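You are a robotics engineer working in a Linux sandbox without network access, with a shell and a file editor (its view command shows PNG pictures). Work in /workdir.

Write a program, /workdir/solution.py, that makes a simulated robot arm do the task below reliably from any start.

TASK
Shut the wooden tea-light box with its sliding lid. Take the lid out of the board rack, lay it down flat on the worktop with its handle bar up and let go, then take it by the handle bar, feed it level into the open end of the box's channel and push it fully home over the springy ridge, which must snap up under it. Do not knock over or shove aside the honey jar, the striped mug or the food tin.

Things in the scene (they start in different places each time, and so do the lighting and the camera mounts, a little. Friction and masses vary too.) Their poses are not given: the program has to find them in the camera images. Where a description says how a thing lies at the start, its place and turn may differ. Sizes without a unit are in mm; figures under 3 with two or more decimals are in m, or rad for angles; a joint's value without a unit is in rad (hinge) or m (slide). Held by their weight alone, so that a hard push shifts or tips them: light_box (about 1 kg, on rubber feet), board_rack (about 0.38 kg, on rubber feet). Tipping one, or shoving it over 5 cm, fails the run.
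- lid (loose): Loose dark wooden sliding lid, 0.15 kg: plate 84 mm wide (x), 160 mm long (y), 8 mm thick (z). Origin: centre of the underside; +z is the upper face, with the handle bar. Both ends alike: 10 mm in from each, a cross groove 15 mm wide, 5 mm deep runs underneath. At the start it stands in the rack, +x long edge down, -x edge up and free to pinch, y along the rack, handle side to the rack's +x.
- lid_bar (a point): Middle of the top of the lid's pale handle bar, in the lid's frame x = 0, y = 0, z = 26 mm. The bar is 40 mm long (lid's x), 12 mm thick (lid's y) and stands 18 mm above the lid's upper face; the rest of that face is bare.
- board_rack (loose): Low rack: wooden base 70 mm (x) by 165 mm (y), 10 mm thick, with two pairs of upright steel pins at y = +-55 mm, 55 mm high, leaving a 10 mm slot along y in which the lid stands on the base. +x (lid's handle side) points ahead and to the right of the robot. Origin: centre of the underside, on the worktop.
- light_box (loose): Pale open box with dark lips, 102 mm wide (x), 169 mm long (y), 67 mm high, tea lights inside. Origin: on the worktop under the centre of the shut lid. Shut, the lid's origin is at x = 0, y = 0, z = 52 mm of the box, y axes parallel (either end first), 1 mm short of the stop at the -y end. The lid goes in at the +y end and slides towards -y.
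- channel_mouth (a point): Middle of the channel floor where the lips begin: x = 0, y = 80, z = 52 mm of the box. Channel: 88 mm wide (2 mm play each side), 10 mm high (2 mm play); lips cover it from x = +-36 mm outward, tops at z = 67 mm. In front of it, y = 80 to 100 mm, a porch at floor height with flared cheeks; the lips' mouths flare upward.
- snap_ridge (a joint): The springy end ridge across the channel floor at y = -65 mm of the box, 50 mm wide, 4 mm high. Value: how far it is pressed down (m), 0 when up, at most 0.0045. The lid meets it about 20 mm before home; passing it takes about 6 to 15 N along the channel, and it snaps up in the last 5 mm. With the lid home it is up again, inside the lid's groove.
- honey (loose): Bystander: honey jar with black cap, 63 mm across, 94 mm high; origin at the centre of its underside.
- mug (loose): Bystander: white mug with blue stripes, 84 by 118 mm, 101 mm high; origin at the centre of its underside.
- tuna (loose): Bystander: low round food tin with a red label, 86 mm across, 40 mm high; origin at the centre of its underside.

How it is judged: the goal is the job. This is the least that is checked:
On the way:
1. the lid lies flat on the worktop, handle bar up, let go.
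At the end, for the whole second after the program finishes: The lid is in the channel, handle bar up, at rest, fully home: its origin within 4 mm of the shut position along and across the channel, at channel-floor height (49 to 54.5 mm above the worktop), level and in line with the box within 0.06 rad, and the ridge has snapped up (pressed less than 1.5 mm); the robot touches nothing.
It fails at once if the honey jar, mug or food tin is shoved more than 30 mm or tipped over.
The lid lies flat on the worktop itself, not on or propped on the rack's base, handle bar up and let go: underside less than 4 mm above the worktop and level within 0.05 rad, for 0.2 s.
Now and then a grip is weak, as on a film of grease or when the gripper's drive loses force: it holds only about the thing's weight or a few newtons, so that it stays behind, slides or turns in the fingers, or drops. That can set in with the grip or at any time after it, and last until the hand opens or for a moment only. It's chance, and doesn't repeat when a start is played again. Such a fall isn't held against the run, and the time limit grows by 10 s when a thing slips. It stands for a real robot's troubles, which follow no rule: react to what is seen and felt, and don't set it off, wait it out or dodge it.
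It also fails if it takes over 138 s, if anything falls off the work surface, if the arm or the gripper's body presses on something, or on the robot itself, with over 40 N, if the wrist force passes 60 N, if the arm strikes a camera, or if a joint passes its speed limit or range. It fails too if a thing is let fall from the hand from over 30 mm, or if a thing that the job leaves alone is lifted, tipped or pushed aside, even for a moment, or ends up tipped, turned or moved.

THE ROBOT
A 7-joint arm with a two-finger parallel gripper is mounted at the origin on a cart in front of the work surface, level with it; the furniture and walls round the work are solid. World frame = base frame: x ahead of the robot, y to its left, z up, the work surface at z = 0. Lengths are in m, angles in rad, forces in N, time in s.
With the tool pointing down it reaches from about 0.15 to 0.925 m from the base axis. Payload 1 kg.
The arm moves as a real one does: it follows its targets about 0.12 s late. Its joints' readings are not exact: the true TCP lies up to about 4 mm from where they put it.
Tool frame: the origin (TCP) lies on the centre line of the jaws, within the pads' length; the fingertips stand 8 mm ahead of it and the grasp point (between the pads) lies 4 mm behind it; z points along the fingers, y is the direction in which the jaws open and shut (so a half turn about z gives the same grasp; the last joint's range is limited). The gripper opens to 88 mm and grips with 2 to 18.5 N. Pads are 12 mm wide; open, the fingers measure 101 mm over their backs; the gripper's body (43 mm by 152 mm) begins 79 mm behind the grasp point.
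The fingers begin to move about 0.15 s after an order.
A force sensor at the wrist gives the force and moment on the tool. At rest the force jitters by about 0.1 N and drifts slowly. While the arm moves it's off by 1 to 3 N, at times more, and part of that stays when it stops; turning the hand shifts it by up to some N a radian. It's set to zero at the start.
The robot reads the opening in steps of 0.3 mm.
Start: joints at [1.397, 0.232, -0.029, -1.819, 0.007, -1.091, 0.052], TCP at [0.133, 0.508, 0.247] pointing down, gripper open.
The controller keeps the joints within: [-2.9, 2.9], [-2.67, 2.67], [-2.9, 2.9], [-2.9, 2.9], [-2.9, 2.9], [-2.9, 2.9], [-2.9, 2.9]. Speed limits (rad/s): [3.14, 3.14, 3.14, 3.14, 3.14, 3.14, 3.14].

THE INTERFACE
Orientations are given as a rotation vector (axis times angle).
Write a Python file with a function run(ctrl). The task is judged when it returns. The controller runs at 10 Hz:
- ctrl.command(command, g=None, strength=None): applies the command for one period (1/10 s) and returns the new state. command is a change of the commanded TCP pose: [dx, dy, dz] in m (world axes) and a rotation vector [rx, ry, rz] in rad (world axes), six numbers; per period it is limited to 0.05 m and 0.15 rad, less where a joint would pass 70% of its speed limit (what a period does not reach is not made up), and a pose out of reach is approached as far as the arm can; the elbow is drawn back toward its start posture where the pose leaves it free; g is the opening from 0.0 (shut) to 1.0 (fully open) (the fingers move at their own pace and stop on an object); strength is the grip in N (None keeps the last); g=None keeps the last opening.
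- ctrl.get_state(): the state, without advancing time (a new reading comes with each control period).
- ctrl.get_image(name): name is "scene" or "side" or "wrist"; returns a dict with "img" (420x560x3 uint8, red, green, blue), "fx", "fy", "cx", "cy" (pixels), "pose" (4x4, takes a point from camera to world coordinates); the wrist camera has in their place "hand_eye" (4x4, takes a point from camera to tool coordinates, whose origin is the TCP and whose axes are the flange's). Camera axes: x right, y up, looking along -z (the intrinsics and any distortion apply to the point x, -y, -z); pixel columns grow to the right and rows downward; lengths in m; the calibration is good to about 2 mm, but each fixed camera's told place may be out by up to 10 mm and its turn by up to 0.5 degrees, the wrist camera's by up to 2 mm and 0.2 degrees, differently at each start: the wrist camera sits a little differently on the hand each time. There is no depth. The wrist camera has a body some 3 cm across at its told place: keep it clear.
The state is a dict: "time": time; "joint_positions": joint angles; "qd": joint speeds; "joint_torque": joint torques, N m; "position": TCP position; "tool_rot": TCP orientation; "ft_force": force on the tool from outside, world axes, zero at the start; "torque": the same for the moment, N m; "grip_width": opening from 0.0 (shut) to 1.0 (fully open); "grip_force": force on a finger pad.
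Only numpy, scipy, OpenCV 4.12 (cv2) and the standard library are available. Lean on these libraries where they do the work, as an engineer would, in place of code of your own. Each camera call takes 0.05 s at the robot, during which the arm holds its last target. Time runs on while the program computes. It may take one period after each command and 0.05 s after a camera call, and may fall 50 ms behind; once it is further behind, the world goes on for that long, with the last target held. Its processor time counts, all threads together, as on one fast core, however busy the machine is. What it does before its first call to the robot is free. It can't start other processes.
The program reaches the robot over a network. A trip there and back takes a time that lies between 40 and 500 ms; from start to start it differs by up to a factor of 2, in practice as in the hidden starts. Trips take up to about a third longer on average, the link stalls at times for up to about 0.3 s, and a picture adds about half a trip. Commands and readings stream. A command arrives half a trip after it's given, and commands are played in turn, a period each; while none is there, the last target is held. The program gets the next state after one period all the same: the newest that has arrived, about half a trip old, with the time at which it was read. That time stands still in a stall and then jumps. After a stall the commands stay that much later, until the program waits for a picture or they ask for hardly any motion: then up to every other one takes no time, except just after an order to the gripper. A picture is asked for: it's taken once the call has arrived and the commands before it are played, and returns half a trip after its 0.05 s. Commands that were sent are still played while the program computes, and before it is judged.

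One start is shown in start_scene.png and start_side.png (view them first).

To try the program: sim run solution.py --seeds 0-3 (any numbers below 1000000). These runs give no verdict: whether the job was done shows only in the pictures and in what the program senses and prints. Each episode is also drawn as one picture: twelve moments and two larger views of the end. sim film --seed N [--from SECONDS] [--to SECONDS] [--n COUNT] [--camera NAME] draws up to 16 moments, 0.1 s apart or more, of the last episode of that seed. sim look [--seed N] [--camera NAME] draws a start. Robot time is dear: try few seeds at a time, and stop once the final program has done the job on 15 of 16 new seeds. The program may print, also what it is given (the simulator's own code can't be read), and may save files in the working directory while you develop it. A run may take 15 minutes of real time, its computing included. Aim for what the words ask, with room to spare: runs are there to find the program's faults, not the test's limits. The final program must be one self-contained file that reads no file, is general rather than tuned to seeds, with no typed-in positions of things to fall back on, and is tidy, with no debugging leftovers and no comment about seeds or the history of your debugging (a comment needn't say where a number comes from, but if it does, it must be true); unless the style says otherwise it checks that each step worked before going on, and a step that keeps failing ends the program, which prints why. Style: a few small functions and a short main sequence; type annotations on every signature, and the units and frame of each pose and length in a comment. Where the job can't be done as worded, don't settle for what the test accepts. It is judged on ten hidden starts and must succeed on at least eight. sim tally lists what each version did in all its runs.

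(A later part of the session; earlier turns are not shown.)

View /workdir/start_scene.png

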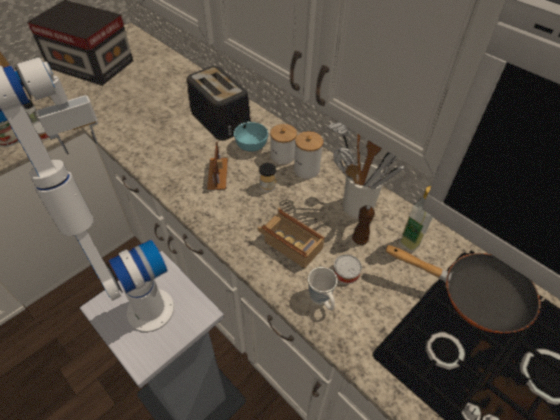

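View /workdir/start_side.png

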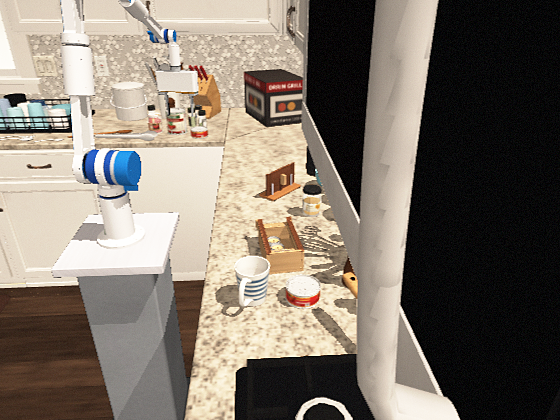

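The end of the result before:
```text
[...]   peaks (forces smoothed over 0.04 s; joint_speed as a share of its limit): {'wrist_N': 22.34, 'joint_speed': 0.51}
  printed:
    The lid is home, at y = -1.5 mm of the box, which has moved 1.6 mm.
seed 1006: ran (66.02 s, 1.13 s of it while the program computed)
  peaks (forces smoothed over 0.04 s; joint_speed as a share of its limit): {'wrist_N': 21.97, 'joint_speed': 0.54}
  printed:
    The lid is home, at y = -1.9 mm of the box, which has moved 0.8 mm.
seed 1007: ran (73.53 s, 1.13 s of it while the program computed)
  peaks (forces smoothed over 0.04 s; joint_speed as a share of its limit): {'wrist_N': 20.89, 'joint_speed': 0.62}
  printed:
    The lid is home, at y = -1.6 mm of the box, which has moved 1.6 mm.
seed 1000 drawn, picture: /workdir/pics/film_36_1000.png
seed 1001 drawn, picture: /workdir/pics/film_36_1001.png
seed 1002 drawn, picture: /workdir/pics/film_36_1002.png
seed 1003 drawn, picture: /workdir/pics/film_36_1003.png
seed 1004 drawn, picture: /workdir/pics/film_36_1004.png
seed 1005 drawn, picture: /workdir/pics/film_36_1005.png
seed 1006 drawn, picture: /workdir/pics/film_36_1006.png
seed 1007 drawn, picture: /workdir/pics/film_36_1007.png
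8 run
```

```bash
cd /workdir && sim tally; ls pics | tail -20; wc -l solution.py; python3 -c "
import cv2
im=cv2.imread('pics/film_36_1000.png');print(im.shape)"
```

```bash
cd /workdir && cat solution.py | head -450
```

```bash
cd /workdir && cat solution.py | tail -n +451
```

```text
versions 1-4: 4 runs
version 5, dev/w.py: 1 runs, on seeds 0; peak wrist force 18 N, highest fall 0 mm, largest shift of a thing to be left alone 0 mm
version 6, dev/w.py: 1 runs, on seeds 35; peak wrist force 1 N, highest fall 0 mm, largest shift of a thing to be left alone 0 mm
version 7, dev/w.py: 1 runs, on seeds 35; peak wrist force 11 N, highest fall 0 mm, largest shift of a thing to be left alone 0 mm
version 8, dev/w.py: 1 runs, on seeds 35; peak wrist force 36 N, highest fall 0 mm, largest shift of a thing to be left alone 32 mm
version 9, dev/w.py: 1 runs, on seeds 35; peak wrist force 40 N, highest fall 3 mm, largest shift of a thing to be left alone 444 mm
version 10, dev/w.py: 3 runs, on seeds 1-3; peak wrist force 24 N, highest fall 0 mm, largest shift of a thing to be left alone 0 mm
version 11, dev/w.py: 10 runs, on seeds 3,7,9,11,20-21,24-25,30,37; peak wrist force 1 N, highest fall 0 mm, largest shift of a thing to be left alone 0 mm
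version 12, dev/w.py: 3 runs, on seeds 7,25,30; peak wrist force 22 N, highest fall 0 mm, largest shift of a thing to be left alone 0 mm
version 13, dev/w.py: 1 runs, on seeds 4; peak wrist force 21 N, highest fall 0 mm, largest shift of a thing to be left alone 0 mm
version 14, dev/w.py: 1 runs, on seeds 5; peak wrist force 21 N, highest fall 5 mm, largest shift of a thing to be left alone 2 mm
version 15, dev/w.py: 1 runs, on seeds 6; peak wrist force 20 N, highest fall 10 mm, largest shift of a thing to be left alone 0 mm
version 16, solution.py as it stands: 8 runs, on seeds 1000-1007; peak wrist force 29 N, highest fall 1 mm, largest shift of a thing to be left alone 0 mm
look_3.png
look_30.png
look_31.png
look_32.png
look_33.png
look_34.png
look_35.png
look_36.png
look_37.png
look_38.png
look_39.png
look_4.png
look_40.png
look_41.png
look_5.png
look_6.png
look_7.png
look_8.png
look_9.png
part_0_3.png
890 solution.py
(1125, 1200, 3)
```

```text
"""Shut the tea-light box: take the lid from its rack, lay it flat, and slide it home.

The lid is taken out of the rack by its handle bar with the hand slanted by 45 degrees, so that a
quarter turn leaves it flat with no finger underneath. The ridge can take more force than the box's
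feet hold, so the lid crosses it pressed down and in one brisk stroke, against the box's inertia.
Everything is found with the wrist camera.

Units are m, rad, N and s. A Pose is a 4x4 matrix from a thing's frame to the world (robot base)
frame, unless its comment names another frame. The lid's and box's frames are those of the task.
"""
from dataclasses import dataclass
from typing import Any, Optional, Sequence

import cv2
import numpy as np
from scipy import ndimage
from scipy.optimize import least_squares
from scipy.spatial.transform import Rotation

Array = np.ndarray
Pose = np.ndarray
Vector = Sequence[float] | np.ndarray
Cuboid = tuple[Vector, Vector]  # lowest and highest corner, m, in the frame of its thing

PERIOD = 0.1  # s, one command
STROKE = 0.088  # m, full opening of the jaws
STRENGTH = 18.5  # N, grip
PRESS, HARDER_PRESS = 20.0, 27.0  # N, down on the lid while it passes the ridge: at first, and on a new try
ROUNDS = 7  # looks at the lid before giving up; three are needed if nothing goes wrong
LAST_START = 123.0  # s, after which there is no time for another step

# The strip of worktop that is searched and used, from just behind its front edge: m, world frame.
WORK_X, WORK_Y = (0.28, 0.62), (-0.40, 0.74)
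CELL = 0.005  # m, side of a cell in the map of that strip

# The lid: m, lid frame.
PLATE = ((-0.042, -0.080, 0.0), (0.042, 0.080, 0.008))
BAR = ((-0.020, -0.006, 0.008), (0.020, 0.006, 0.026))
HALF_LENGTH = 0.080
GRIP_HEIGHT = 0.021  # z of the TCP when the bar is held

# The box: m, box frame.
FLOOR = 0.052  # z of the channel floor
MOUTH = 0.080  # y where the lips begin
FEED_START = 0.19  # y of the lid's middle when it is lined up
RUN_UP = 0.058  # y of the lid's middle from which it is shoved home
BODY = ((-0.051, -0.088, 0.0), (0.051, 0.080, 0.067))
PORCH = ((-0.036, 0.080, 0.0), (0.036, 0.100, FLOOR))
RIDGE = ((-0.025, -0.071, FLOOR), (0.025, -0.059, FLOOR + 0.0005))
LIPS = (((0.036, -0.081, 0.062), (0.051, 0.095, 0.067)),
        ((-0.051, -0.081, 0.062), (-0.036, 0.095, 0.067)))

# The hand.
SLANT = np.pi / 4  # rad, greatest angle between the fingers and the lid's normal
OPENING = 0.040  # m, jaws when reaching for the bar
STANDOFF = 0.065  # m, back along the fingers from the grasp, where the lid is looked at
TRAVEL_HEIGHT = 0.142  # m, world z of the TCP between places, which clears every loose thing
WRIST = (0, 0, -0.28)  # m, tool frame
WRIST_X = 0.75  # m, world: further ahead the wrist would come among the cabinets and utensils

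# Materials as (log red/green, log green/blue, log green), relative to the bare worktop.
BARE, PALE, DARK, ORANGE, GREY, UNSEEN = range(6)
TINTS = ((BARE, (0, 0, 0)), (BARE, (0, 0, -0.6)),
         (PALE, (0.15, 0.25, 0)), (PALE, (0.13, 0.22, -0.5)), (PALE, (-0.06, 0.19, 0.35)),
         (DARK, (0.27, 0.18, -1.1)), (DARK, (0.16, 0.08, -1.1)), (DARK, (0.37, 0.31, -0.8)),
         (ORANGE, (0.34, 0.44, -0.3)), (ORANGE, (0.31, 0.39, -0.75)),
         (GREY, (-0.09, -0.14, -0.3)))
TINT_WEIGHTS = np.array([1, 1, 0.15], np.float32)

# How far a guessed pose may be off along (m) and about (rad) the thing's own x, y and z.
LID_DOUBT = (0.02, 0.02, 0.02, 0.2, 0.2, 0.2)
BOX_DOUBT = (0.02, 0.02, 0.004, 0.0005, 0.0005, 0.2)
KNOWN_BOX_DOUBT = (0.005, 0.0005, 0.002, 0.0005, 0.0005, 0.012)  # a box that was measured before
SKID_DOUBT = (0.005, 0.005, 0.0007, 0.0005, 0.0005, 0.05)  # a box that was pushed
CHANNEL_DOUBT = (0.002, 0.01, 0.001, 0.01, 0.005, 0.01)  # a lid under the lips
TRUSTED = 0.5  # share of its visible edge points that a fit must explain

# The first scatter of a search along (m) and about (rad) the world's x, y and z.
SLIDING = (0.008, 0.008, 0, 0, 0, 0.12)
TUMBLING = (0.01, 0.01, 0.008, 0.15, 0.15, 0.15)


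class Setback(Exception):
    """A step failed in a way that a fresh look and a fresh grasp may cure."""


class GiveUp(Exception):
    """The job cannot go on."""


# ---------------------------------------------------------------- geometry

def pose(position: Vector = (0, 0, 0), turn: Vector = (0, 0, 0)) -> Pose:
    """A pose from a position (m) and a rotation vector (rad), both in the parent frame."""
    result = np.eye(4)
    result[:3, :3] = cv2.Rodrigues(np.asarray(turn, float))[0]
    result[:3, 3] = position
    return result


def apply(frame: Pose, points: Vector) -> Array:
    """Points (m) taken from `frame` to its parent frame."""
    return np.asarray(points) @ frame[:3, :3].T + frame[:3, 3]


def difference(start: Pose, end: Pose) -> Array:
    """The shift (m) and rotation vector (rad) from `start` to `end`, along the parent's axes."""
    turn = Rotation.from_matrix(end[:3, :3] @ start[:3, :3].T).as_rotvec()
    return np.r_[end[:3, 3] - start[:3, 3], turn]


def distance(start: Pose, end: Pose) -> Array:
    """How far apart two poses are, as (m, rad)."""
    return np.linalg.norm(difference(start, end).reshape(2, 3), axis=1)


def raised(frame: Pose, height: float) -> Pose:
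    """`frame` moved up by `height` (m, world z)."""
    return pose((0, 0, height)) @ frame


def azimuth(vector: Vector) -> float:
    """Direction (rad from x) of a vector seen from above."""
    return float(np.arctan2(vector[1], vector[0]))


def facing(frame: Pose, heading: float) -> Pose:
    """`frame` or its half turn about its own z, whichever has x nearer `heading` (rad, parent frame)."""
    return frame if np.cos(azimuth(frame[:, 0]) - heading) > 0 else frame @ pose(turn=(0, 0, np.pi))


def tilt(frame: Pose) -> float:
    """Angle (rad) between the z axes of `frame` and of its parent."""
    return float(np.arccos(np.clip(frame[2, 2], -1, 1)))


def hand_down(position: Vector, heading: float) -> Pose:
    """TCP pose at `position` (m, world), pointing down, camera side toward `heading` (rad)."""
    return pose(position, (0, 0, heading)) @ pose(turn=(np.pi, 0, 0))


def between(start: Pose, end: Pose, share: float) -> Pose:
    """TCP pose part of the way to `end`, never turning the camera side round past the base."""
    parts = []
    for frame in (start, end):
        x, y, _, _ = Rotation.from_matrix(frame[:3, :3]).as_quat()
        outward = azimuth(frame[:3, 3])
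        heading = (2 * np.arctan2(y, x) - outward + np.pi) % (2 * np.pi) - np.pi + outward
        lean = difference(np.eye(4), np.linalg.inv(hand_down((0, 0, 0), heading)) @ frame)[3:]
        parts.append(np.r_[frame[:3, 3], heading, lean])
    mix = parts[0] + share * (parts[1] - parts[0])
    return hand_down(mix[:3], mix[3]) @ pose(turn=mix[4:])


def grid(xs: Vector, ys: Vector, z: float) -> Array:
    """All points (m) with the given x and y at height `z`, one to a row."""
    return np.stack(np.meshgrid(xs, ys, [z], indexing="ij"), -1).reshape(-1, 3)


# ---------------------------------------------------------------- vision

class View:
    """A wrist picture with the material of each pixel and the camera's world pose."""

    def __init__(self, shot: dict, tcp: Pose, white: Optional[Array]) -> None:
        self.camera = tcp @ shot["hand_eye"]
        self.focal = np.array([shot["fx"], -shot["fy"]])  # px
        self.centre = np.array([shot["cx"], shot["cy"]])  # px
        self.rgb = shot["img"].astype(np.float32)
        red, green, blue = cv2.split(np.log1p(cv2.GaussianBlur(self.rgb, (0, 0), 0.8)))
        tint = cv2.merge([red - green, green - blue, green])
        worktop = self.over_worktop()
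        self.white = np.median(tint[worktop], axis=0) if white is None else white
        self.tint = tint - self.white
        plain = worktop & (abs(self.tint[..., 0]) < 0.04) & (abs(self.tint[..., 1]) < 0.06)
        if plain.sum() > 2000:  # the exposure changes from picture to picture
            self.tint[..., 2] -= np.percentile(self.tint[..., 2][plain], 75) - 0.08
        self.material = self.classify(worktop)

    def classify(self, worktop: Array) -> Array:
        """Each pixel's material; UNSEEN for the hand, the picture's border and all outside `worktop`."""
        misses = [cv2.transform((self.tint - np.float32(tint)) ** 2, TINT_WEIGHTS[None] ** 2) for _, tint in TINTS]
        material = np.uint8([name for name, _ in TINTS])[np.argmin(misses, axis=0)]
        _, blobs = cv2.connectedComponents(cv2.medianBlur(np.uint8(material == GREY), 5))
        hand = np.isin(blobs, blobs[-1][blobs[-1] > 0])
        material[(cv2.dilate(np.uint8(hand), np.ones((5, 5))) > 0) | ~worktop] = UNSEEN
        material[[0, -1]] = material[:, [0, -1]] = UNSEEN
        return material

    def over_worktop(self) -> Array:
        """Mask of the pixels that look past neither the worktop's front edge nor the horizon."""
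        rows, columns = np.ogrid[:self.rgb.shape[0], :self.rgb.shape[1]]
        right, up = (columns - self.centre[0]) / self.focal[0], (rows - self.centre[1]) / self.focal[1]
        ahead, _, rise = (axis[0] * right + axis[1] * up - axis[2] for axis in self.camera[:3, :3])
        return (rise < 0) & (ahead * self.camera[2, 3] > rise * (self.camera[0, 3] - WORK_X[0]))

    def project(self, points: Array) -> Array:
        """Pixels (column, row) of world points (m)."""
        local = (points - self.camera[:3, 3]) @ self.camera[:3, :3]
        return self.centre + self.focal * local[..., :2] / np.maximum(-local[..., 2:], 1e-3)

    def material_at(self, pixels: Array) -> Array:
        """Material at pixels (column, row); UNSEEN outside the picture."""
        height, width = self.material.shape
        index = (pixels + 0.5).astype(int)
        return self.material[index[..., 1].clip(0, height - 1), index[..., 0].clip(0, width - 1)]


@dataclass
class Outline:
    """Points along a thing's edges (m, its frame), one to a row."""
    points: Array
    along: Array  # unit direction of the edge
    faces: Array  # unit normals of the two faces that meet there
    contrast: Array  # tint weights under which the part stands out from its surroundings
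    inside: Array  # for each material, whether the part may look like it


@dataclass
class Model:
    """What a thing looks like: m, its own frame."""
    outline: Outline
    solids: Sequence[Cuboid]  # the parts that can hide its edges
    probes: Sequence[tuple[Array, Vector]]  # groups of points, and each material's score there


def outline(*parts: tuple[Cuboid, tuple[Vector, Array], Cuboid]) -> Outline:
    """Edge points of parts given as (cuboid, (contrast, material scores), region whose points are kept)."""
    rows, axes = [], np.eye(3)
    for corners, (contrast, scores), keep in parts:
        low, high = np.array(corners)
        for axis, a, b in np.ndindex(3, 2, 2):
            i, j = (axis + 1) % 3, (axis + 2) % 3
            for place in np.arange(low[axis] + 0.002, high[axis] - 0.001, 0.003):
                point = axes[axis] * place + axes[i] * corners[a][i] + axes[j] * corners[b][j]
                if np.all((keep[0] <= point) & (point <= keep[1])):
                    faces = (axes[i] * (2 * a - 1), axes[j] * (2 * b - 1))
                    rows.append((point, axes[axis], faces, contrast, scores > 0))
    return Outline(*map(np.array, zip(*rows)))


def likes(*materials: int) -> Array:
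    """Scores by material: 1 for those given, 0 for UNSEEN and -1 for the rest."""
    return np.array([1.0 if m in materials else 0.0 if m == UNSEEN else -1.0 for m in range(6)])


def rim(half_x: float, half_y: float, z: float) -> Array:
    """Points (m) round a rectangle centred on the z axis."""
    return np.r_[grid((-half_x, half_x), np.linspace(-half_y, half_y, 7), z),
                 grid(np.linspace(-half_x, half_x, 6)[1:-1], (-half_y, half_y), z)]


# Kinds of edge as (contrast, material scores), and the models: m, each thing's own frame.
DARK_EDGE = ((0.8, -0.1, -0.25), likes(DARK))
WOOD_EDGE = ((1, 0.5, 0), likes(PALE, DARK, ORANGE))
BAR_EDGE = ((-0.7, 0.5, 0.2), likes(PALE, BARE))
STEEL_EDGE = ((-0.5, -0.5, 0), likes(GREY, BARE))
LID = Model(
    outline((PLATE, DARK_EDGE, PLATE), (BAR, BAR_EDGE, BAR)),
    (PLATE, BAR),
    ((rim(0.036, 0.074, 0.008), likes(DARK)),
     (grid((-0.022, 0, 0.022), (-0.065, -0.04, 0.04, 0.065), 0.008), likes(DARK)),
     (rim(0.051, 0.089, 0.004), likes(BARE, PALE, ORANGE, GREY)),
     (grid(np.linspace(-0.016, 0.016, 4), (-0.002, 0.002), 0.022), 0.5 * likes(PALE))))
STANDING = pose((-0.004, 0, 0.052), (0, np.pi / 2, 0))  # the lid's pose in the rack's frame
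RACK = Model(  # with the lid in it, which may hide part of the base; scores are in the materials' order
    LID.outline, LID.solids,
    ((grid((-0.028, -0.018, 0.018, 0.028), np.linspace(-0.075, 0.075, 6), 0.01), np.array([-2, -1, 1, 2, -1, 0])),
     (rim(0.044, 0.092, 0.01), np.array([1, -1, 0, -1, 0, 0])),
     (apply(STANDING, grid((-0.036, -0.015, 0.015), np.linspace(-0.074, 0.074, 6), 0.005)), likes(DARK)),
     (apply(STANDING, LID.probes[-1][0]), LID.probes[-1][1])))
BOX = Model(
    outline((BODY, WOOD_EDGE, ((-1, -1, 0.066), (1, 0.079, 1))),
            (PORCH, WOOD_EDGE, ((-1, 0.099, 0.051), (1, 1, 1))),
            (RIDGE, STEEL_EDGE, ((-0.024, -1, 0), (0.024, 1, 1))),
            *((lip, DARK_EDGE, ((-0.037, -0.078, 0), (0.037, 0.078, 1))) for lip in LIPS)),
    LIPS,
    ((grid((-0.040, 0.040), np.linspace(-0.075, 0.09, 8), 0.067), likes(DARK, ORANGE)),
     (grid((-0.025, 0, 0.025), (-0.05, -0.02, 0.01, 0.04, 0.075, 0.093), FLOOR), likes(PALE)),
     (rim(0.060, 0.110, FLOOR), 0.5 * likes(BARE, GREY)),
     (grid((-0.018, -0.006, 0.006, 0.018), (-0.065,), FLOOR), 0.5 * likes(GREY))))


def hidden(points: Array, eye: Array, solids: Sequence[Cuboid], depth: float = 1.0) -> Array:
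    """Which sight lines meet a solid within `depth` times the point's distance (m, all in one frame)."""
    result = np.zeros(len(points), bool)
    for low, high in solids:
        core = np.array([np.add(low, 2e-4), np.subtract(high, 2e-4)])  # so that no solid hides its own edges
        crossings = (core[:, None] - eye) / (points - eye + 1e-12)
        enter, leave = crossings.min(0).max(1), crossings.max(0).min(1)
        result |= (enter < leave) & (enter < depth)
    return result


def sample(image: Array, pixels: Array) -> Array:
    """Image values at a table of fractional pixels (column, row)."""
    return cv2.remap(image, pixels.astype(np.float32), None, cv2.INTER_LINEAR, borderMode=cv2.BORDER_REPLICATE)


def expected_edges(model: Model, guess: Pose, view: View,
                   cover: Optional[tuple[Model, Pose]]) -> tuple[Array, Array, Array]:
    """Indices, pixels and outward normals of the outline points that should show; `cover` may hide some."""
    edges, world = model.outline, apply(guess, model.outline.points)
    eye = (np.linalg.inv(guess) @ view.camera)[:3, 3]
    turned_to_eye = np.einsum("nfk,nk->nf", edges.faces, eye - edges.points) > 0
    shown = (turned_to_eye[:, 0] != turned_to_eye[:, 1]) & ~hidden(edges.points, eye, model.solids)
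    if cover is not None:  # a cover just behind an edge spoils it too
        into = np.linalg.inv(cover[1])
        shown &= ~hidden(apply(into, world), (into @ view.camera)[:3, 3], cover[0].solids, depth=1.08)
    pixels = view.project(world)
    normal = (view.project(apply(guess, edges.points + 1e-3 * edges.along)) - pixels)[:, ::-1] * (1, -1)
    outward = view.project(apply(guess, edges.points + 1e-3 * edges.faces.sum(1))) - pixels
    normal *= (np.sign((normal * outward).sum(1)) / (np.linalg.norm(normal, axis=1) + 1e-9))[:, None]
    for side in (-4, 4):
        shown &= view.material_at(pixels + side * normal) != UNSEEN
    return np.flatnonzero(shown), pixels[shown], normal[shown]


def match_edges(model: Model, guess: Pose, view: View, reach: int,
                cover: Optional[tuple[Model, Pose]]) -> tuple[Array, Array, Array, int]:
    """Look for the outline within `reach` px of where `guess` puts it.

    Returns the matched points (m, model frame), their pixels and outward normals in the picture,
    and how many points should have been visible.
    """
    edges = model.outline
    shown, pixels, normal = expected_edges(model, guess, view, cover)
    if len(shown) == 0:
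        return edges.points[shown], pixels, normal, 0
    offsets = np.arange(-reach - 2, reach + 3)  # px along the normal
    line = pixels[:, None] + offsets[:, None] * normal[:, None]
    profile = np.einsum("nsk,nk->ns", sample(view.tint, line), edges.contrast[shown])
    drop = ndimage.correlate1d(profile, [0.5, 0.5, 0, -0.5, -0.5], axis=1)[:, 2:-2]
    drop *= np.take_along_axis(edges.inside[shown], view.material_at(line[:, :-4]), axis=1)
    best = np.argmax(drop * np.exp(-0.3 * (offsets[2:-2] / reach) ** 2), axis=1)
    found = drop[np.arange(len(best)), best] > 0.09
    pixels = pixels + (best - reach)[:, None] * normal

    # The edge is where the colour is an even blend of the colours on its two sides.
    colours = sample(view.rgb, pixels[:, None] + np.arange(-3, 4)[:, None] * normal[:, None])
    span = colours[:, 0] - colours[:, -1]
    blend = np.einsum("nsk,nk->ns", colours - colours[:, -1:], span) / ((span ** 2).sum(1)[:, None] + 1)
    pixels = pixels + (blend.clip(0, 1).sum(1) - 3.5)[:, None] * normal
    return edges.points[shown[found]], pixels[found], normal[found], len(shown)


def fit(model: Model, guess: Pose, views: Sequence[View], doubt: Vector,
        cover: Optional[tuple[Model, Pose]] = None) -> tuple[Pose, float]:
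    """Refine a pose on the edges in the pictures; also returns the share of edge points it explains.

    `doubt` is how far off `guess` may be along (m) and about (rad) its own x, y and z.
    """
    def moved(change: Array) -> Pose:
        return guess @ pose(*np.split(change * doubt, 2))

    def errors(change: Array) -> Array:
        frame = moved(change)
        return np.concatenate([((view.project(apply(frame, points)) - pixels) * normals).sum(1)
                               for view, (points, pixels, normals, _) in zip(views, matches)])

    def misfit(change: Array) -> Array:
        off = errors(change)  # px
        return np.r_[0.5 * off / np.sqrt(np.hypot(1, 4 * off / reach)), change]

    change = np.zeros(6)
    for reach in (16, 10, 5, 3):
        matches = [match_edges(model, moved(change), view, reach, cover) for view in views]
        change = least_squares(misfit, change, max_nfev=12).x
    if max(abs(change)) > 3:
        return guess, 0.0
    visible = sum(match[3] for match in matches)
    return moved(change), float((abs(errors(change)) < 2).sum() / max(visible, 40))


def best_fit(model: Model, guesses: Sequence[Pose], view: View, doubt: Vector,
             cover: Optional[tuple[Model, Pose]] = None) -> Optional[Pose]:
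    """The best of the fits from several guesses, or None if it explains too little."""
    frames, supports = zip(*(fit(model, guess, [view], doubt, cover) for guess in guesses))
    return frames[np.argmax(supports)] if max(supports) > TRUSTED else None


def along(frame: Pose, shifts: Vector) -> list[Pose]:
    """`frame` shifted along its own y by each of `shifts` (m)."""
    return [frame @ pose((0, shift, 0)) for shift in shifts]


def likeness(model: Model, frames: Array, views: Sequence[View]) -> Array:
    """For each of a stack of poses, how well the pictures show the model's materials there."""
    total = np.zeros(len(frames))
    for points, scores in model.probes:
        world = points @ frames[:, :3, :3].transpose(0, 2, 1) + frames[:, None, :3, 3]
        total += sum(scores[view.material_at(view.project(world))].mean(1) for view in views)
    return total


def search(model: Model, guesses: Array, views: Sequence[View], stir: Vector) -> Pose:
    """The pose near any of `guesses` at which the model's materials best match the pictures.

    `stir` is the first scatter about good guesses, along (m) and about (rad) the world's axes.
    """
    random = np.random.default_rng(0)
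    for shrink in 0.75 ** np.arange(7):
        best = guesses[np.argsort(-likeness(model, guesses, views))[:40]]
        children = np.repeat(best, 600 // len(best), axis=0)
        noise = random.normal(size=(len(children), 6)) * stir * shrink
        children[:, :3, :3] = Rotation.from_rotvec(noise[:, 3:]).as_matrix() @ children[:, :3, :3]
        children[:, :3, 3] += noise[:, :3]
        guesses = np.r_[best, children]
    return guesses[np.argmax(likeness(model, guesses, views))]


def guesses_on(material: int, views: Sequence[View], height: float) -> Array:
    """Level poses at `height` (m, world z) and every heading, wherever `material` shows nearby."""
    places = grid(np.arange(*WORK_X, 0.015), np.arange(*WORK_Y, 0.015), height)
    around = places[:, None] + grid((-0.025, 0, 0.025), (-0.025, 0, 0.025), 0.01)
    seen = np.max([(view.material_at(view.project(around)) == material).mean(1) for view in views], axis=0)
    places = places[np.argsort(-seen)[:200]]
    turns = np.array([pose(turn=(0, 0, heading)) for heading in np.arange(0, 2 * np.pi, 0.26)])
    guesses = np.tile(turns, (len(places), 1, 1))
    guesses[:, :3, 3] = np.repeat(places, len(turns), axis=0)
    return guesses


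def find_box(views: Sequence[View]) -> Pose:
    """The box's rough pose from pictures of the whole worktop."""
    rough = search(BOX, guesses_on(PALE, views, 0.0), views, SLIDING)
    return fit(BOX, rough, views, BOX_DOUBT)[0]


def find_racked_lid(views: Sequence[View]) -> Pose:
    """The standing lid's rough pose, with its handle side ahead and to the right."""
    racks = guesses_on(ORANGE, views, 0.0)
    rack = search(RACK, racks[racks[:, 0, 0] > racks[:, 1, 0]], views, SLIDING)
    return fit(LID, rack @ STANDING, views, (0.003, 0.01, 0.01, 0.1, 0.02, 0.01))[0]


def find_lid(views: Sequence[View], box: Pose) -> Pose:
    """The lid's rough pose, standing, lying or leaning, from pictures of the whole worktop."""
    guesses = [search(LID, guesses_on(DARK, views, height), views, stir)
               for height, stir in ((0.0, SLIDING), (0.025, TUMBLING), (0.06, TUMBLING))]
    fits = [fit(LID, guess, views, LID_DOUBT, (BOX, box)) for guess in (*guesses, find_racked_lid(views))]
    frames, supports = map(np.array, zip(*fits))
    return frames[np.argmax(supports * likeness(LID, frames, views))]


def shows_bar(view: View, lid: Pose) -> bool:
    """Whether the pale bar is where the lid's pose puts it."""
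    points = grid(np.linspace(-0.018, 0.018, 7), (-0.002, 0.002), 0.023)
    return bool(np.isin(view.material_at(view.project(apply(lid, points))), (PALE, BARE)).mean() > 0.25)
```

```text

def map_worktop(views: Sequence[View]) -> tuple[Array, Array]:
    """Masks over the strip's cells: where things stand, and what was not seen or lies on its border."""
    xs, ys = np.arange(*WORK_X, CELL), np.arange(*WORK_Y, CELL)
    bare, seen = np.zeros((2, len(xs), len(ys)), bool)
    for view in views:
        pixels = view.project(grid(xs, ys, 0)).reshape(len(xs), len(ys), 2)
        hue = sample(cv2.blur(view.tint, (3, 3)), pixels)[..., :2]
        bare |= (view.material_at(pixels) == BARE) & (np.linalg.norm(hue, axis=2) < 0.06)
        seen |= view.material_at(pixels) != UNSEEN
    unknown = ndimage.binary_opening(~seen, iterations=2)
    unknown[[0, -1]] = unknown[:, [0, -1]] = True
    return ndimage.binary_opening(seen & ~bare), unknown


def clearance(spots: Array, points: Array, taken: Array) -> Array:
    """For each of a stack of poses, the least distance (m) from `points` (m, its frame) to a taken cell."""
    world = points @ spots[:, :2, :3].transpose(0, 2, 1) + spots[:, None, :2, 3]
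    cells = np.moveaxis(world - (WORK_X[0], WORK_Y[0]), -1, 0) / CELL
    room = ndimage.distance_transform_edt(~taken) * CELL
    return ndimage.map_coordinates(room, cells, order=0, mode="nearest").min(1)


def find_spot(views: Sequence[View], lid: Pose, box: Pose) -> Pose:
    """A flat lid pose on bare worktop, with room on its +x side for the slanted hand and its camera."""
    things, unknown = map_worktop(views)
    places = grid(np.arange(0.36, 0.47, 0.02), np.arange(-0.1, 0.6, 0.02), 0)  # m, world: in easy reach
    spots = np.array([pose(place, (0, 0, azimuth(place) + turn)) for turn in (1.55, 1.8, 2.05) for place in places])
    under_lid = grid(np.linspace(-0.042, 0.042, 5), np.linspace(-0.08, 0.08, 9), 0)  # m, lid frame
    under_hand = np.r_[grid((0.07, 0.09), np.linspace(-0.076, 0.076, 9), 0),
                       grid((0.11, 0.135, 0.16), np.linspace(-0.04, 0.04, 5), 0)]  # m, lid frame
    margin = np.minimum(clearance(spots, under_lid, things | unknown), clearance(spots, under_hand, things))
    if margin.max() < 0.015:
        raise GiveUp("there is no bare place on the worktop to lay the lid")
    way = sum(np.linalg.norm(spots[:, :3, 3] - end, axis=1) for end in (lid[:3, 3], apply(box, (0, FEED_START, 0))))
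    return spots[np.argmin(np.where(margin < 0.015, np.inf, way - 20 * np.minimum(margin, 0.035)))]


# ---------------------------------------------------------------- the arm

class Robot:
    """The arm, hand and wrist camera behind their slow link."""

    def __init__(self, ctrl: Any) -> None:
        self.ctrl = ctrl
        self.state = ctrl.get_state()
        self.target = self.tcp  # the TCP pose last commanded
        self.held: Optional[Pose] = None  # the lid's pose in the tool frame while it is gripped
        self.lid = pose()  # where the lid was last seen or felt
        self.free = np.zeros(3)  # N, world axes: the last force reading at rest, touching nothing
        self.white: Optional[Array] = None  # the worktop's tint, from the first picture

    @property
    def tcp(self) -> Pose:
        """The TCP pose last reported."""
        return pose(self.state["position"], self.state["tool_rot"])

    @property
    def width(self) -> float:
        """The jaws' opening (m) last reported."""
        return self.state["grip_width"] * STROKE

    @property
    def force(self) -> Array:
        """The contact force (N, world axes) last reported."""
        return self.state["ft_force"] - self.free

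    def step(self, target: Pose) -> None:
        """Command a TCP pose for one period, watching that a gripped lid stays in the jaws."""
        self.state = self.ctrl.command(difference(self.target, target))
        self.target = target
        if self.held is not None:
            if self.width < 0.006:
                self.held = None
                raise Setback("the lid slipped out of the jaws")
            self.lid = self.tcp @ self.held

    def wait(self, periods: int) -> Array:
        """Hold the target; returns the mean wrist force (N, world axes) of the last periods."""
        forces = []
        for _ in range(periods):
            self.step(self.target)
            forces.append(self.state["ft_force"])
        return np.mean(forces[-3:], axis=0)

    def move(self, goal: Pose, speed: float = 0.25, limit: float = 14.0) -> None:
        """Send a smooth straight move to a TCP pose at a mean `speed` (m/s), without waiting for it.

        The move is taken back if the contact force passes `limit` (N).
        """
        start = self.target
        way = [between(start, goal, share) for share in np.linspace(0, 1, 5)]
        shift, turn = sum(map(distance, way, way[1:]))
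        periods = int(max(shift / speed, turn / 0.8, 0.4) / PERIOD) + 1
        for share in (1 - np.cos(np.linspace(0, np.pi, periods + 1)[1:])) / 2:
            self.step(between(start, goal, share))
            if np.linalg.norm(self.force) > limit:
                self.relax()
                raise Setback("the hand met something in its way")

    def relax(self, rise: float = 0.0005) -> None:
        """Stop pushing, by aiming `rise` (m) above where the TCP is."""
        self.move(raised(self.tcp, rise), limit=np.inf)
        self.wait(3)

    def carry(self, lid: Pose, speed: float = 0.18) -> None:
        """Like `move`, for a pose of the gripped lid."""
        self.move(lid @ np.linalg.inv(self.held), speed)

    def settle(self) -> Array:
        """Wait until the arm has come to rest; returns the wrist force (N, world axes)."""
        self.wait(3)
        for _ in range(15):
            if distance(self.tcp, self.target)[0] < 0.002 and max(abs(self.state["qd"])) < 0.01:
                break
            self.wait(1)
        return self.wait(2)

    def jaws(self, width: float) -> None:
        """Order an opening (m), without waiting for it."""
        self.state = self.ctrl.command(np.zeros(6), g=width / STROKE, strength=STRENGTH)

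    def wait_for_jaws(self, least: float, most: float) -> None:
        """Wait until the jaws stand still at an opening between the bounds (m), 2.6 s at most."""
        for _ in range(13):
            before = self.width
            self.wait(2)
            if least < self.width < most and abs(self.width - before) < 0.0005:
                return

    def look(self) -> View:
        """Come to rest and take a wrist picture."""
        self.free = self.settle()
        shot = self.ctrl.get_image("wrist")
        self.state = self.ctrl.get_state()
        if self.white is None or distance(self.tcp, self.target)[0] > 0.003:
            self.target = self.tcp  # the controller takes changes, so bring the tally into line
        view = View(shot, self.tcp, self.white)
        self.white = view.white
        return view

    def travel(self, goal: Pose) -> None:
        """Take the empty hand to a TCP pose; unless it is close by, over the top and from the near side."""
        shift, turn = distance(self.target, goal)
        if shift > 0.05 or turn > 0.3:
            for frame, back in ((self.target, 0.0), (goal, 0.035)):
                if frame[2, 3] < TRAVEL_HEIGHT - 0.01:
                    self.move(pose((-back, 0, TRAVEL_HEIGHT - frame[2, 3])) @ frame)
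        self.move(goal)

    def let_go(self) -> None:
        """Open the jaws and, unless the hand is already high, draw back along the fingers."""
        self.held = None
        self.jaws(OPENING)
        self.wait_for_jaws(OPENING - 0.005, STROKE)
        if self.target[2, 3] < 0.11:
            self.move(self.target @ pose((0, 0, -STANDOFF)), 0.12, limit=np.inf)


# ---------------------------------------------------------------- the job

def survey(robot: Robot) -> list[View]:
    """Overlapping pictures of the whole strip of worktop, starting at the nearer end."""
    stations = (0.42, 0.15, -0.12)  # m, world y
    views = []
    for y in stations if robot.target[1, 3] > stations[1] else stations[::-1]:
        robot.travel(hand_down((0.34, y, 0.29), 0.0) @ pose(turn=(0, 0.3, 0)))
        views.append(robot.look())
    return views


def measure_box(robot: Robot, rough: Pose) -> Pose:
    """The box's pose from close above, with the hand turned as it is for feeding the lid."""
    robot.travel(rough @ hand_down((-0.02, 0.02, 0.16), 0.0))
    box = best_fit(BOX, along(rough, (0, -0.012, -0.024)), robot.look(), BOX_DOUBT)
    if box is None:
        raise GiveUp("the box cannot be made out")
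    return box


def in_box(lid: Pose, box: Pose) -> Pose:
    """The lid's pose in the box frame, with its ends named so that the y axes agree."""
    return facing(np.linalg.inv(box) @ lid, 0.0)


def in_channel(lid: Pose, box: Pose) -> bool:
    """Whether the lid's front end is under the lips."""
    x, y, z, *turn = difference(pose((0, 0, FLOOR)), in_box(lid, box))
    return bool(abs(x) < 0.008 and -0.03 < y < 0.15 and -0.012 < z < 0.006 and np.linalg.norm(turn) < 0.13)


def well_in(lid: Pose, box: Pose) -> bool:
    """Whether the lid is so far in the channel that it stays there when let go."""
    return in_channel(lid, box) and in_box(lid, box)[1, 3] < 0.11


def is_home(lid: Pose, box: Pose) -> bool:
    """Whether the lid is so near the stop that the ridge lies in its groove."""
    return in_channel(lid, box) and in_box(lid, box)[1, 3] < 0.0003


def lies_flat(lid: Pose) -> bool:
    """Whether the lid lies on the worktop itself, bar up."""
    return bool(tilt(lid) < 0.04 and lid[2, 3] < 0.007)


def grasp_pose(lid: Pose) -> Pose:
    """TCP pose on the bar, as upright as the lid allows; for a standing lid the camera is uppermost."""
    lean = np.clip(np.arctan2(lid[2, 0], lid[2, 2]), -SLANT, SLANT)
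    grasp = lid @ pose((0, 0, GRIP_HEIGHT), (0, lean, 0)) @ pose(turn=(np.pi, 0, 0))
    return facing(grasp, azimuth(grasp[:, 2]) if tilt(lid) > 1.1 else azimuth(lid[:3, 3]) / 2)


def see_in_channel(view: View, rough: Pose, box: Pose) -> tuple[Optional[Pose], Pose]:
    """Poses of a lid that was in the channel (None if it is not) and of the box, which may have skidded."""
    skidded = best_fit(BOX, along(box, (0, -0.008, -0.016, -0.024)), view, SKID_DOUBT, (LID, rough))
    box = box if skidded is None else skidded
    guess = box @ pose((0, in_box(rough, box)[1, 3], FLOOR))
    return best_fit(LID, along(guess, np.arange(5) * 0.012), view, CHANNEL_DOUBT, (BOX, box)), box


def see_loose(view: View, rough: Pose, box: Pose) -> Optional[Pose]:
    """The pose of a lid near `rough` or else anywhere in the picture, or None if its bar does not show."""
    lid = best_fit(LID, [rough, search(LID, rough[None], [view], TUMBLING)], view, LID_DOUBT, (BOX, box))
    if lid is None or not shows_bar(view, lid):
        lid = best_fit(LID, [find_lid([view], box)], view, LID_DOUBT, (BOX, box))
    return lid if lid is not None and shows_bar(view, lid) else None


def inspect(robot: Robot, rough: Pose, box: Pose) -> tuple[Optional[Pose], Pose]:
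    """Look from just short of the grasp; returns the lid's pose (None if not there) and the box's."""
    for _ in range(3):
        standoff = grasp_pose(rough) @ pose((0, 0, -STANDOFF))
        if apply(standoff, WRIST)[0] > WRIST_X:
            break
        robot.travel(standoff)
        view = robot.look()
        lid, box = see_in_channel(view, rough, box) if in_channel(rough, box) else (None, box)
        if lid is None and not well_in(rough, box):
            lid = see_loose(view, rough, box)
        if lid is None:
            break
        shift, turn = distance(grasp_pose(rough), grasp_pose(lid))
        if shift < 0.02 and turn < 0.2:
            return lid, box
        rough = lid
    return None, box


def locate(robot: Robot, box: Pose) -> tuple[Pose, Pose]:
    """Poses of lid and box: look where the lid was last, and failing that all over the worktop."""
    lid, box = inspect(robot, robot.lid, box)
    if lid is None and not well_in(robot.lid, box):
        lid, box = inspect(robot, find_lid(survey(robot), box), box)
    if lid is None:
        raise GiveUp("the lid cannot be made out with its handle bar in reach")
    robot.lid = lid
    return lid, box


def take(robot: Robot, lid: Pose) -> None:
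    """Grip the lid by its bar, and name its ends so that its +x is on the camera's side."""
    grasp = grasp_pose(lid)
    robot.move(grasp @ pose((0, 0, -0.025)), 0.1)
    robot.move(grasp, 0.04)
    if np.linalg.norm(robot.settle() - robot.free) > 8:
        raise Setback("the fingers met something on the way to the bar")
    robot.jaws(0.0)
    robot.wait_for_jaws(-np.inf, OPENING - 0.01)
    if not 0.009 < robot.width < 0.016:
        raise Setback("the jaws did not close on the bar")
    robot.held = facing(np.linalg.inv(grasp) @ lid, 0.0)


def lift(robot: Robot, box: Pose) -> None:
    """Raise the gripped lid clear of everything, first drawing it out if it is caught under the lips."""
    x, y, z = apply(in_box(robot.lid, box), (0, -HALF_LENGTH, 0))
    if abs(x) < 0.02 and y < 0.105 and abs(z - FLOOR) < 0.015:
        robot.move(pose(box[:3, 1] * (0.11 - y)) @ robot.target, 0.05)
    robot.move(raised(robot.target, TRAVEL_HEIGHT - robot.target[2, 3]), 0.12)


def lowest(lid: Pose) -> float:
    """World z (m) of the lid's lowest corner."""
    return float(apply(lid, grid(*np.array(PLATE).T[:2], 0))[:, 2].min())


def check_hold(robot: Robot) -> tuple[View, bool]:
    """Look at how the lid sits in the jaws; returns the picture and whether it sits as it was gripped."""
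    view = robot.look()
    swings = [robot.tcp @ pose(turn=(0, angle, 0)) @ robot.held for angle in (0, -0.25, 0.25, -0.6, 0.6)]
    lid = best_fit(LID, swings, view, LID_DOUBT)
    if lid is None:
        return view, False
    shift, turn = distance(swings[0], lid)
    robot.held = np.linalg.inv(robot.tcp) @ lid
    return view, bool(shift < 0.008 and turn < 0.1)


def lay_down(robot: Robot, spot: Pose) -> None:
    """Carry the lifted lid to `spot`, level it, and lower it until the worktop takes its weight."""
    robot.carry(raised(spot, TRAVEL_HEIGHT - GRIP_HEIGHT))
    robot.carry(raised(spot, 0.04))
    check_hold(robot)
    hand = spot @ np.linalg.inv(robot.held)
    if np.pi - tilt(hand) > SLANT + 0.15:  # levelling it would put the camera on the worktop
        hand = robot.target
    robot.move(raised(hand, 0.004 - lowest(hand @ robot.held)), 0.06)
    robot.free = robot.settle()
    for _ in range(40):
        if robot.force[2] > 1.8:
            break
        ahead = robot.tcp[2, 3] - robot.target[2, 3]  # m
        robot.step(raised(robot.target, -0.0004 if ahead < 0.0025 else 0))
    robot.relax()


def line_up(robot: Robot, box: Pose) -> Pose:
    """Bring the lifted lid before the porch; returns the box's pose as seen together with the lid."""
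    robot.carry(box @ pose((0, 0.17, TRAVEL_HEIGHT - GRIP_HEIGHT)))
    robot.carry(box @ pose((0, 0.16, 0.09)))
    view, firm = check_hold(robot)
    if not firm:
        raise Setback("the lid has shifted in the jaws")
    seen = best_fit(BOX, [box], view, KNOWN_BOX_DOUBT, (LID, robot.tcp @ robot.held))
    if seen is None:
        raise Setback("the channel is not where it was")
    robot.carry(seen @ pose((0, FEED_START, 0.085)), 0.1)
    return seen


def feed_pose(y: float) -> Pose:
    """The lid's pose in the box frame when its middle is at `y` (m).

    It is level from the lips on; before that its tail is raised a little, to pass over the rack's pins.
    """
    front = y - HALF_LENGTH
    pitch = np.interp(front, (MOUTH, MOUTH + 0.012), (0, 0.09))
    return pose((0, front, FLOOR + 0.001), (pitch, 0, 0)) @ pose((0, HALF_LENGTH, 0))


def feed(robot: Robot, box: Pose) -> None:
    """Slide the gripped lid into the channel, until its middle is over the box."""
    y, drag = in_box(robot.target @ robot.held, box)[1, 3], 0.0
    robot.carry(box @ feed_pose(y), 0.04)
    while y > RUN_UP + 0.012:
        drag += 0.4 * (robot.force @ box[:3, 1] - drag)  # N, smoothed
        if drag > 3.3:
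            raise Setback("the lid jams in the channel")
        y -= 0.0015 if y > 0.145 else 0.003
        robot.step(box @ feed_pose(y) @ np.linalg.inv(robot.held))


def push_home(robot: Robot, box: Pose, press: float) -> None:
    """Press the lid down with `press` (N), then shove it over the ridge and ease it up to the stop."""
    def aim(y: float) -> None:
        robot.step(box @ pose((aside, 0, -sink)) @ feed_pose(y) @ np.linalg.inv(robot.held))

    y = in_box(robot.target @ robot.held, box)[1, 3]  # m, box frame
    needs_run_up = y > 0.011  # further in, the lid already rides on top of the ridge
    aside, sink = 0.0, 0.0025  # m, box frame: offsets of the target that make the arm press straight down
    for _ in range(60):
        across, _, up = robot.force @ box[:3, :3]
        aside = np.clip(aside + 5e-5 * across - 0.07 * in_box(robot.lid, box)[0, 3], -0.007, 0.007)
        sink = np.clip(sink + 1.1e-5 * (press - up), 0, 0.011)
        if needs_run_up:
            y += np.clip(RUN_UP - y, -0.0005, 0.002)
        aim(y)
        if up > 0.9 * press and (y > RUN_UP - 0.001 or not needs_run_up):
            break
    if needs_run_up:
        for y in (0.045, 0.022, -0.002):  # one command spans the whole ridge, so a stall cannot split it
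            aim(y)
    for y in np.linspace(y, -0.005, 7):  # past the stop, because the arm gives under the push
        aim(y)
    robot.wait(7)
    robot.relax(0.0018)


def advance(robot: Robot, lid: Pose, box: Pose, spot: Pose) -> Pose:
    """Take the lid, do the step that its place calls for, and let go; returns the box's latest pose."""
    take(robot, lid)
    if in_channel(lid, box):
        feed(robot, box)
        push_home(robot, box, HARDER_PRESS)
    elif lies_flat(lid):
        lift(robot, box)
        box = line_up(robot, box)
        feed(robot, box)
        push_home(robot, box, PRESS)
    else:
        lift(robot, box)
        lay_down(robot, spot)
    robot.let_go()
    return box


def recover(robot: Robot, lid: Pose, box: Pose, spot: Pose) -> None:
    """After a setback, get the hand empty and clear; `lid` is where the lid was before it was taken."""
    if robot.held is not None and not well_in(robot.lid, box):
        try:
            lift(robot, box)
            lay_down(robot, spot)
        except Setback as setback:
            print("Setback:", setback)
    if robot.held is None and not well_in(robot.lid, box):  # it stayed behind, or fell and is sought from above
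        stayed = np.linalg.norm(robot.lid[:2, 3] - lid[:2, 3]) < 0.015 and robot.lid[2, 3] < lid[2, 3] + 0.07
        robot.lid = lid if stayed else pose((*robot.lid[:2, 3], 0.08))
    robot.let_go()


def shut_box(robot: Robot) -> None:
    """The main sequence: find the things, then look at the lid and move it on until it is home."""
    robot.jaws(OPENING)
    views = survey(robot)
    box = first_box = measure_box(robot, find_box(views))
    lid = robot.lid = find_racked_lid(views)
    spot = find_spot(views, lid, box)
    for _ in range(ROUNDS):
        try:
            lid, box = locate(robot, box)
            if is_home(lid, box):
                print(f"The lid is home, at y = {1000 * in_box(lid, box)[1, 3]:.1f} mm of the box, "
                      f"which has moved {1000 * distance(first_box, box)[0]:.1f} mm.")
                return
            if robot.state["time"] > LAST_START:
                raise GiveUp("the lid is not home and time has run out")
            box = advance(robot, lid, box, spot)
        except Setback as setback:
            print("Setback:", setback)
            recover(robot, lid, box, spot)
    raise GiveUp("the lid is still not home after every attempt")


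def run(ctrl: Any) -> None:
    """Do the job, or say why it was given up."""
    try:
        shut_box(Robot(ctrl))
    except (GiveUp, Setback) as reason:
        print("Stopped:", reason)
```

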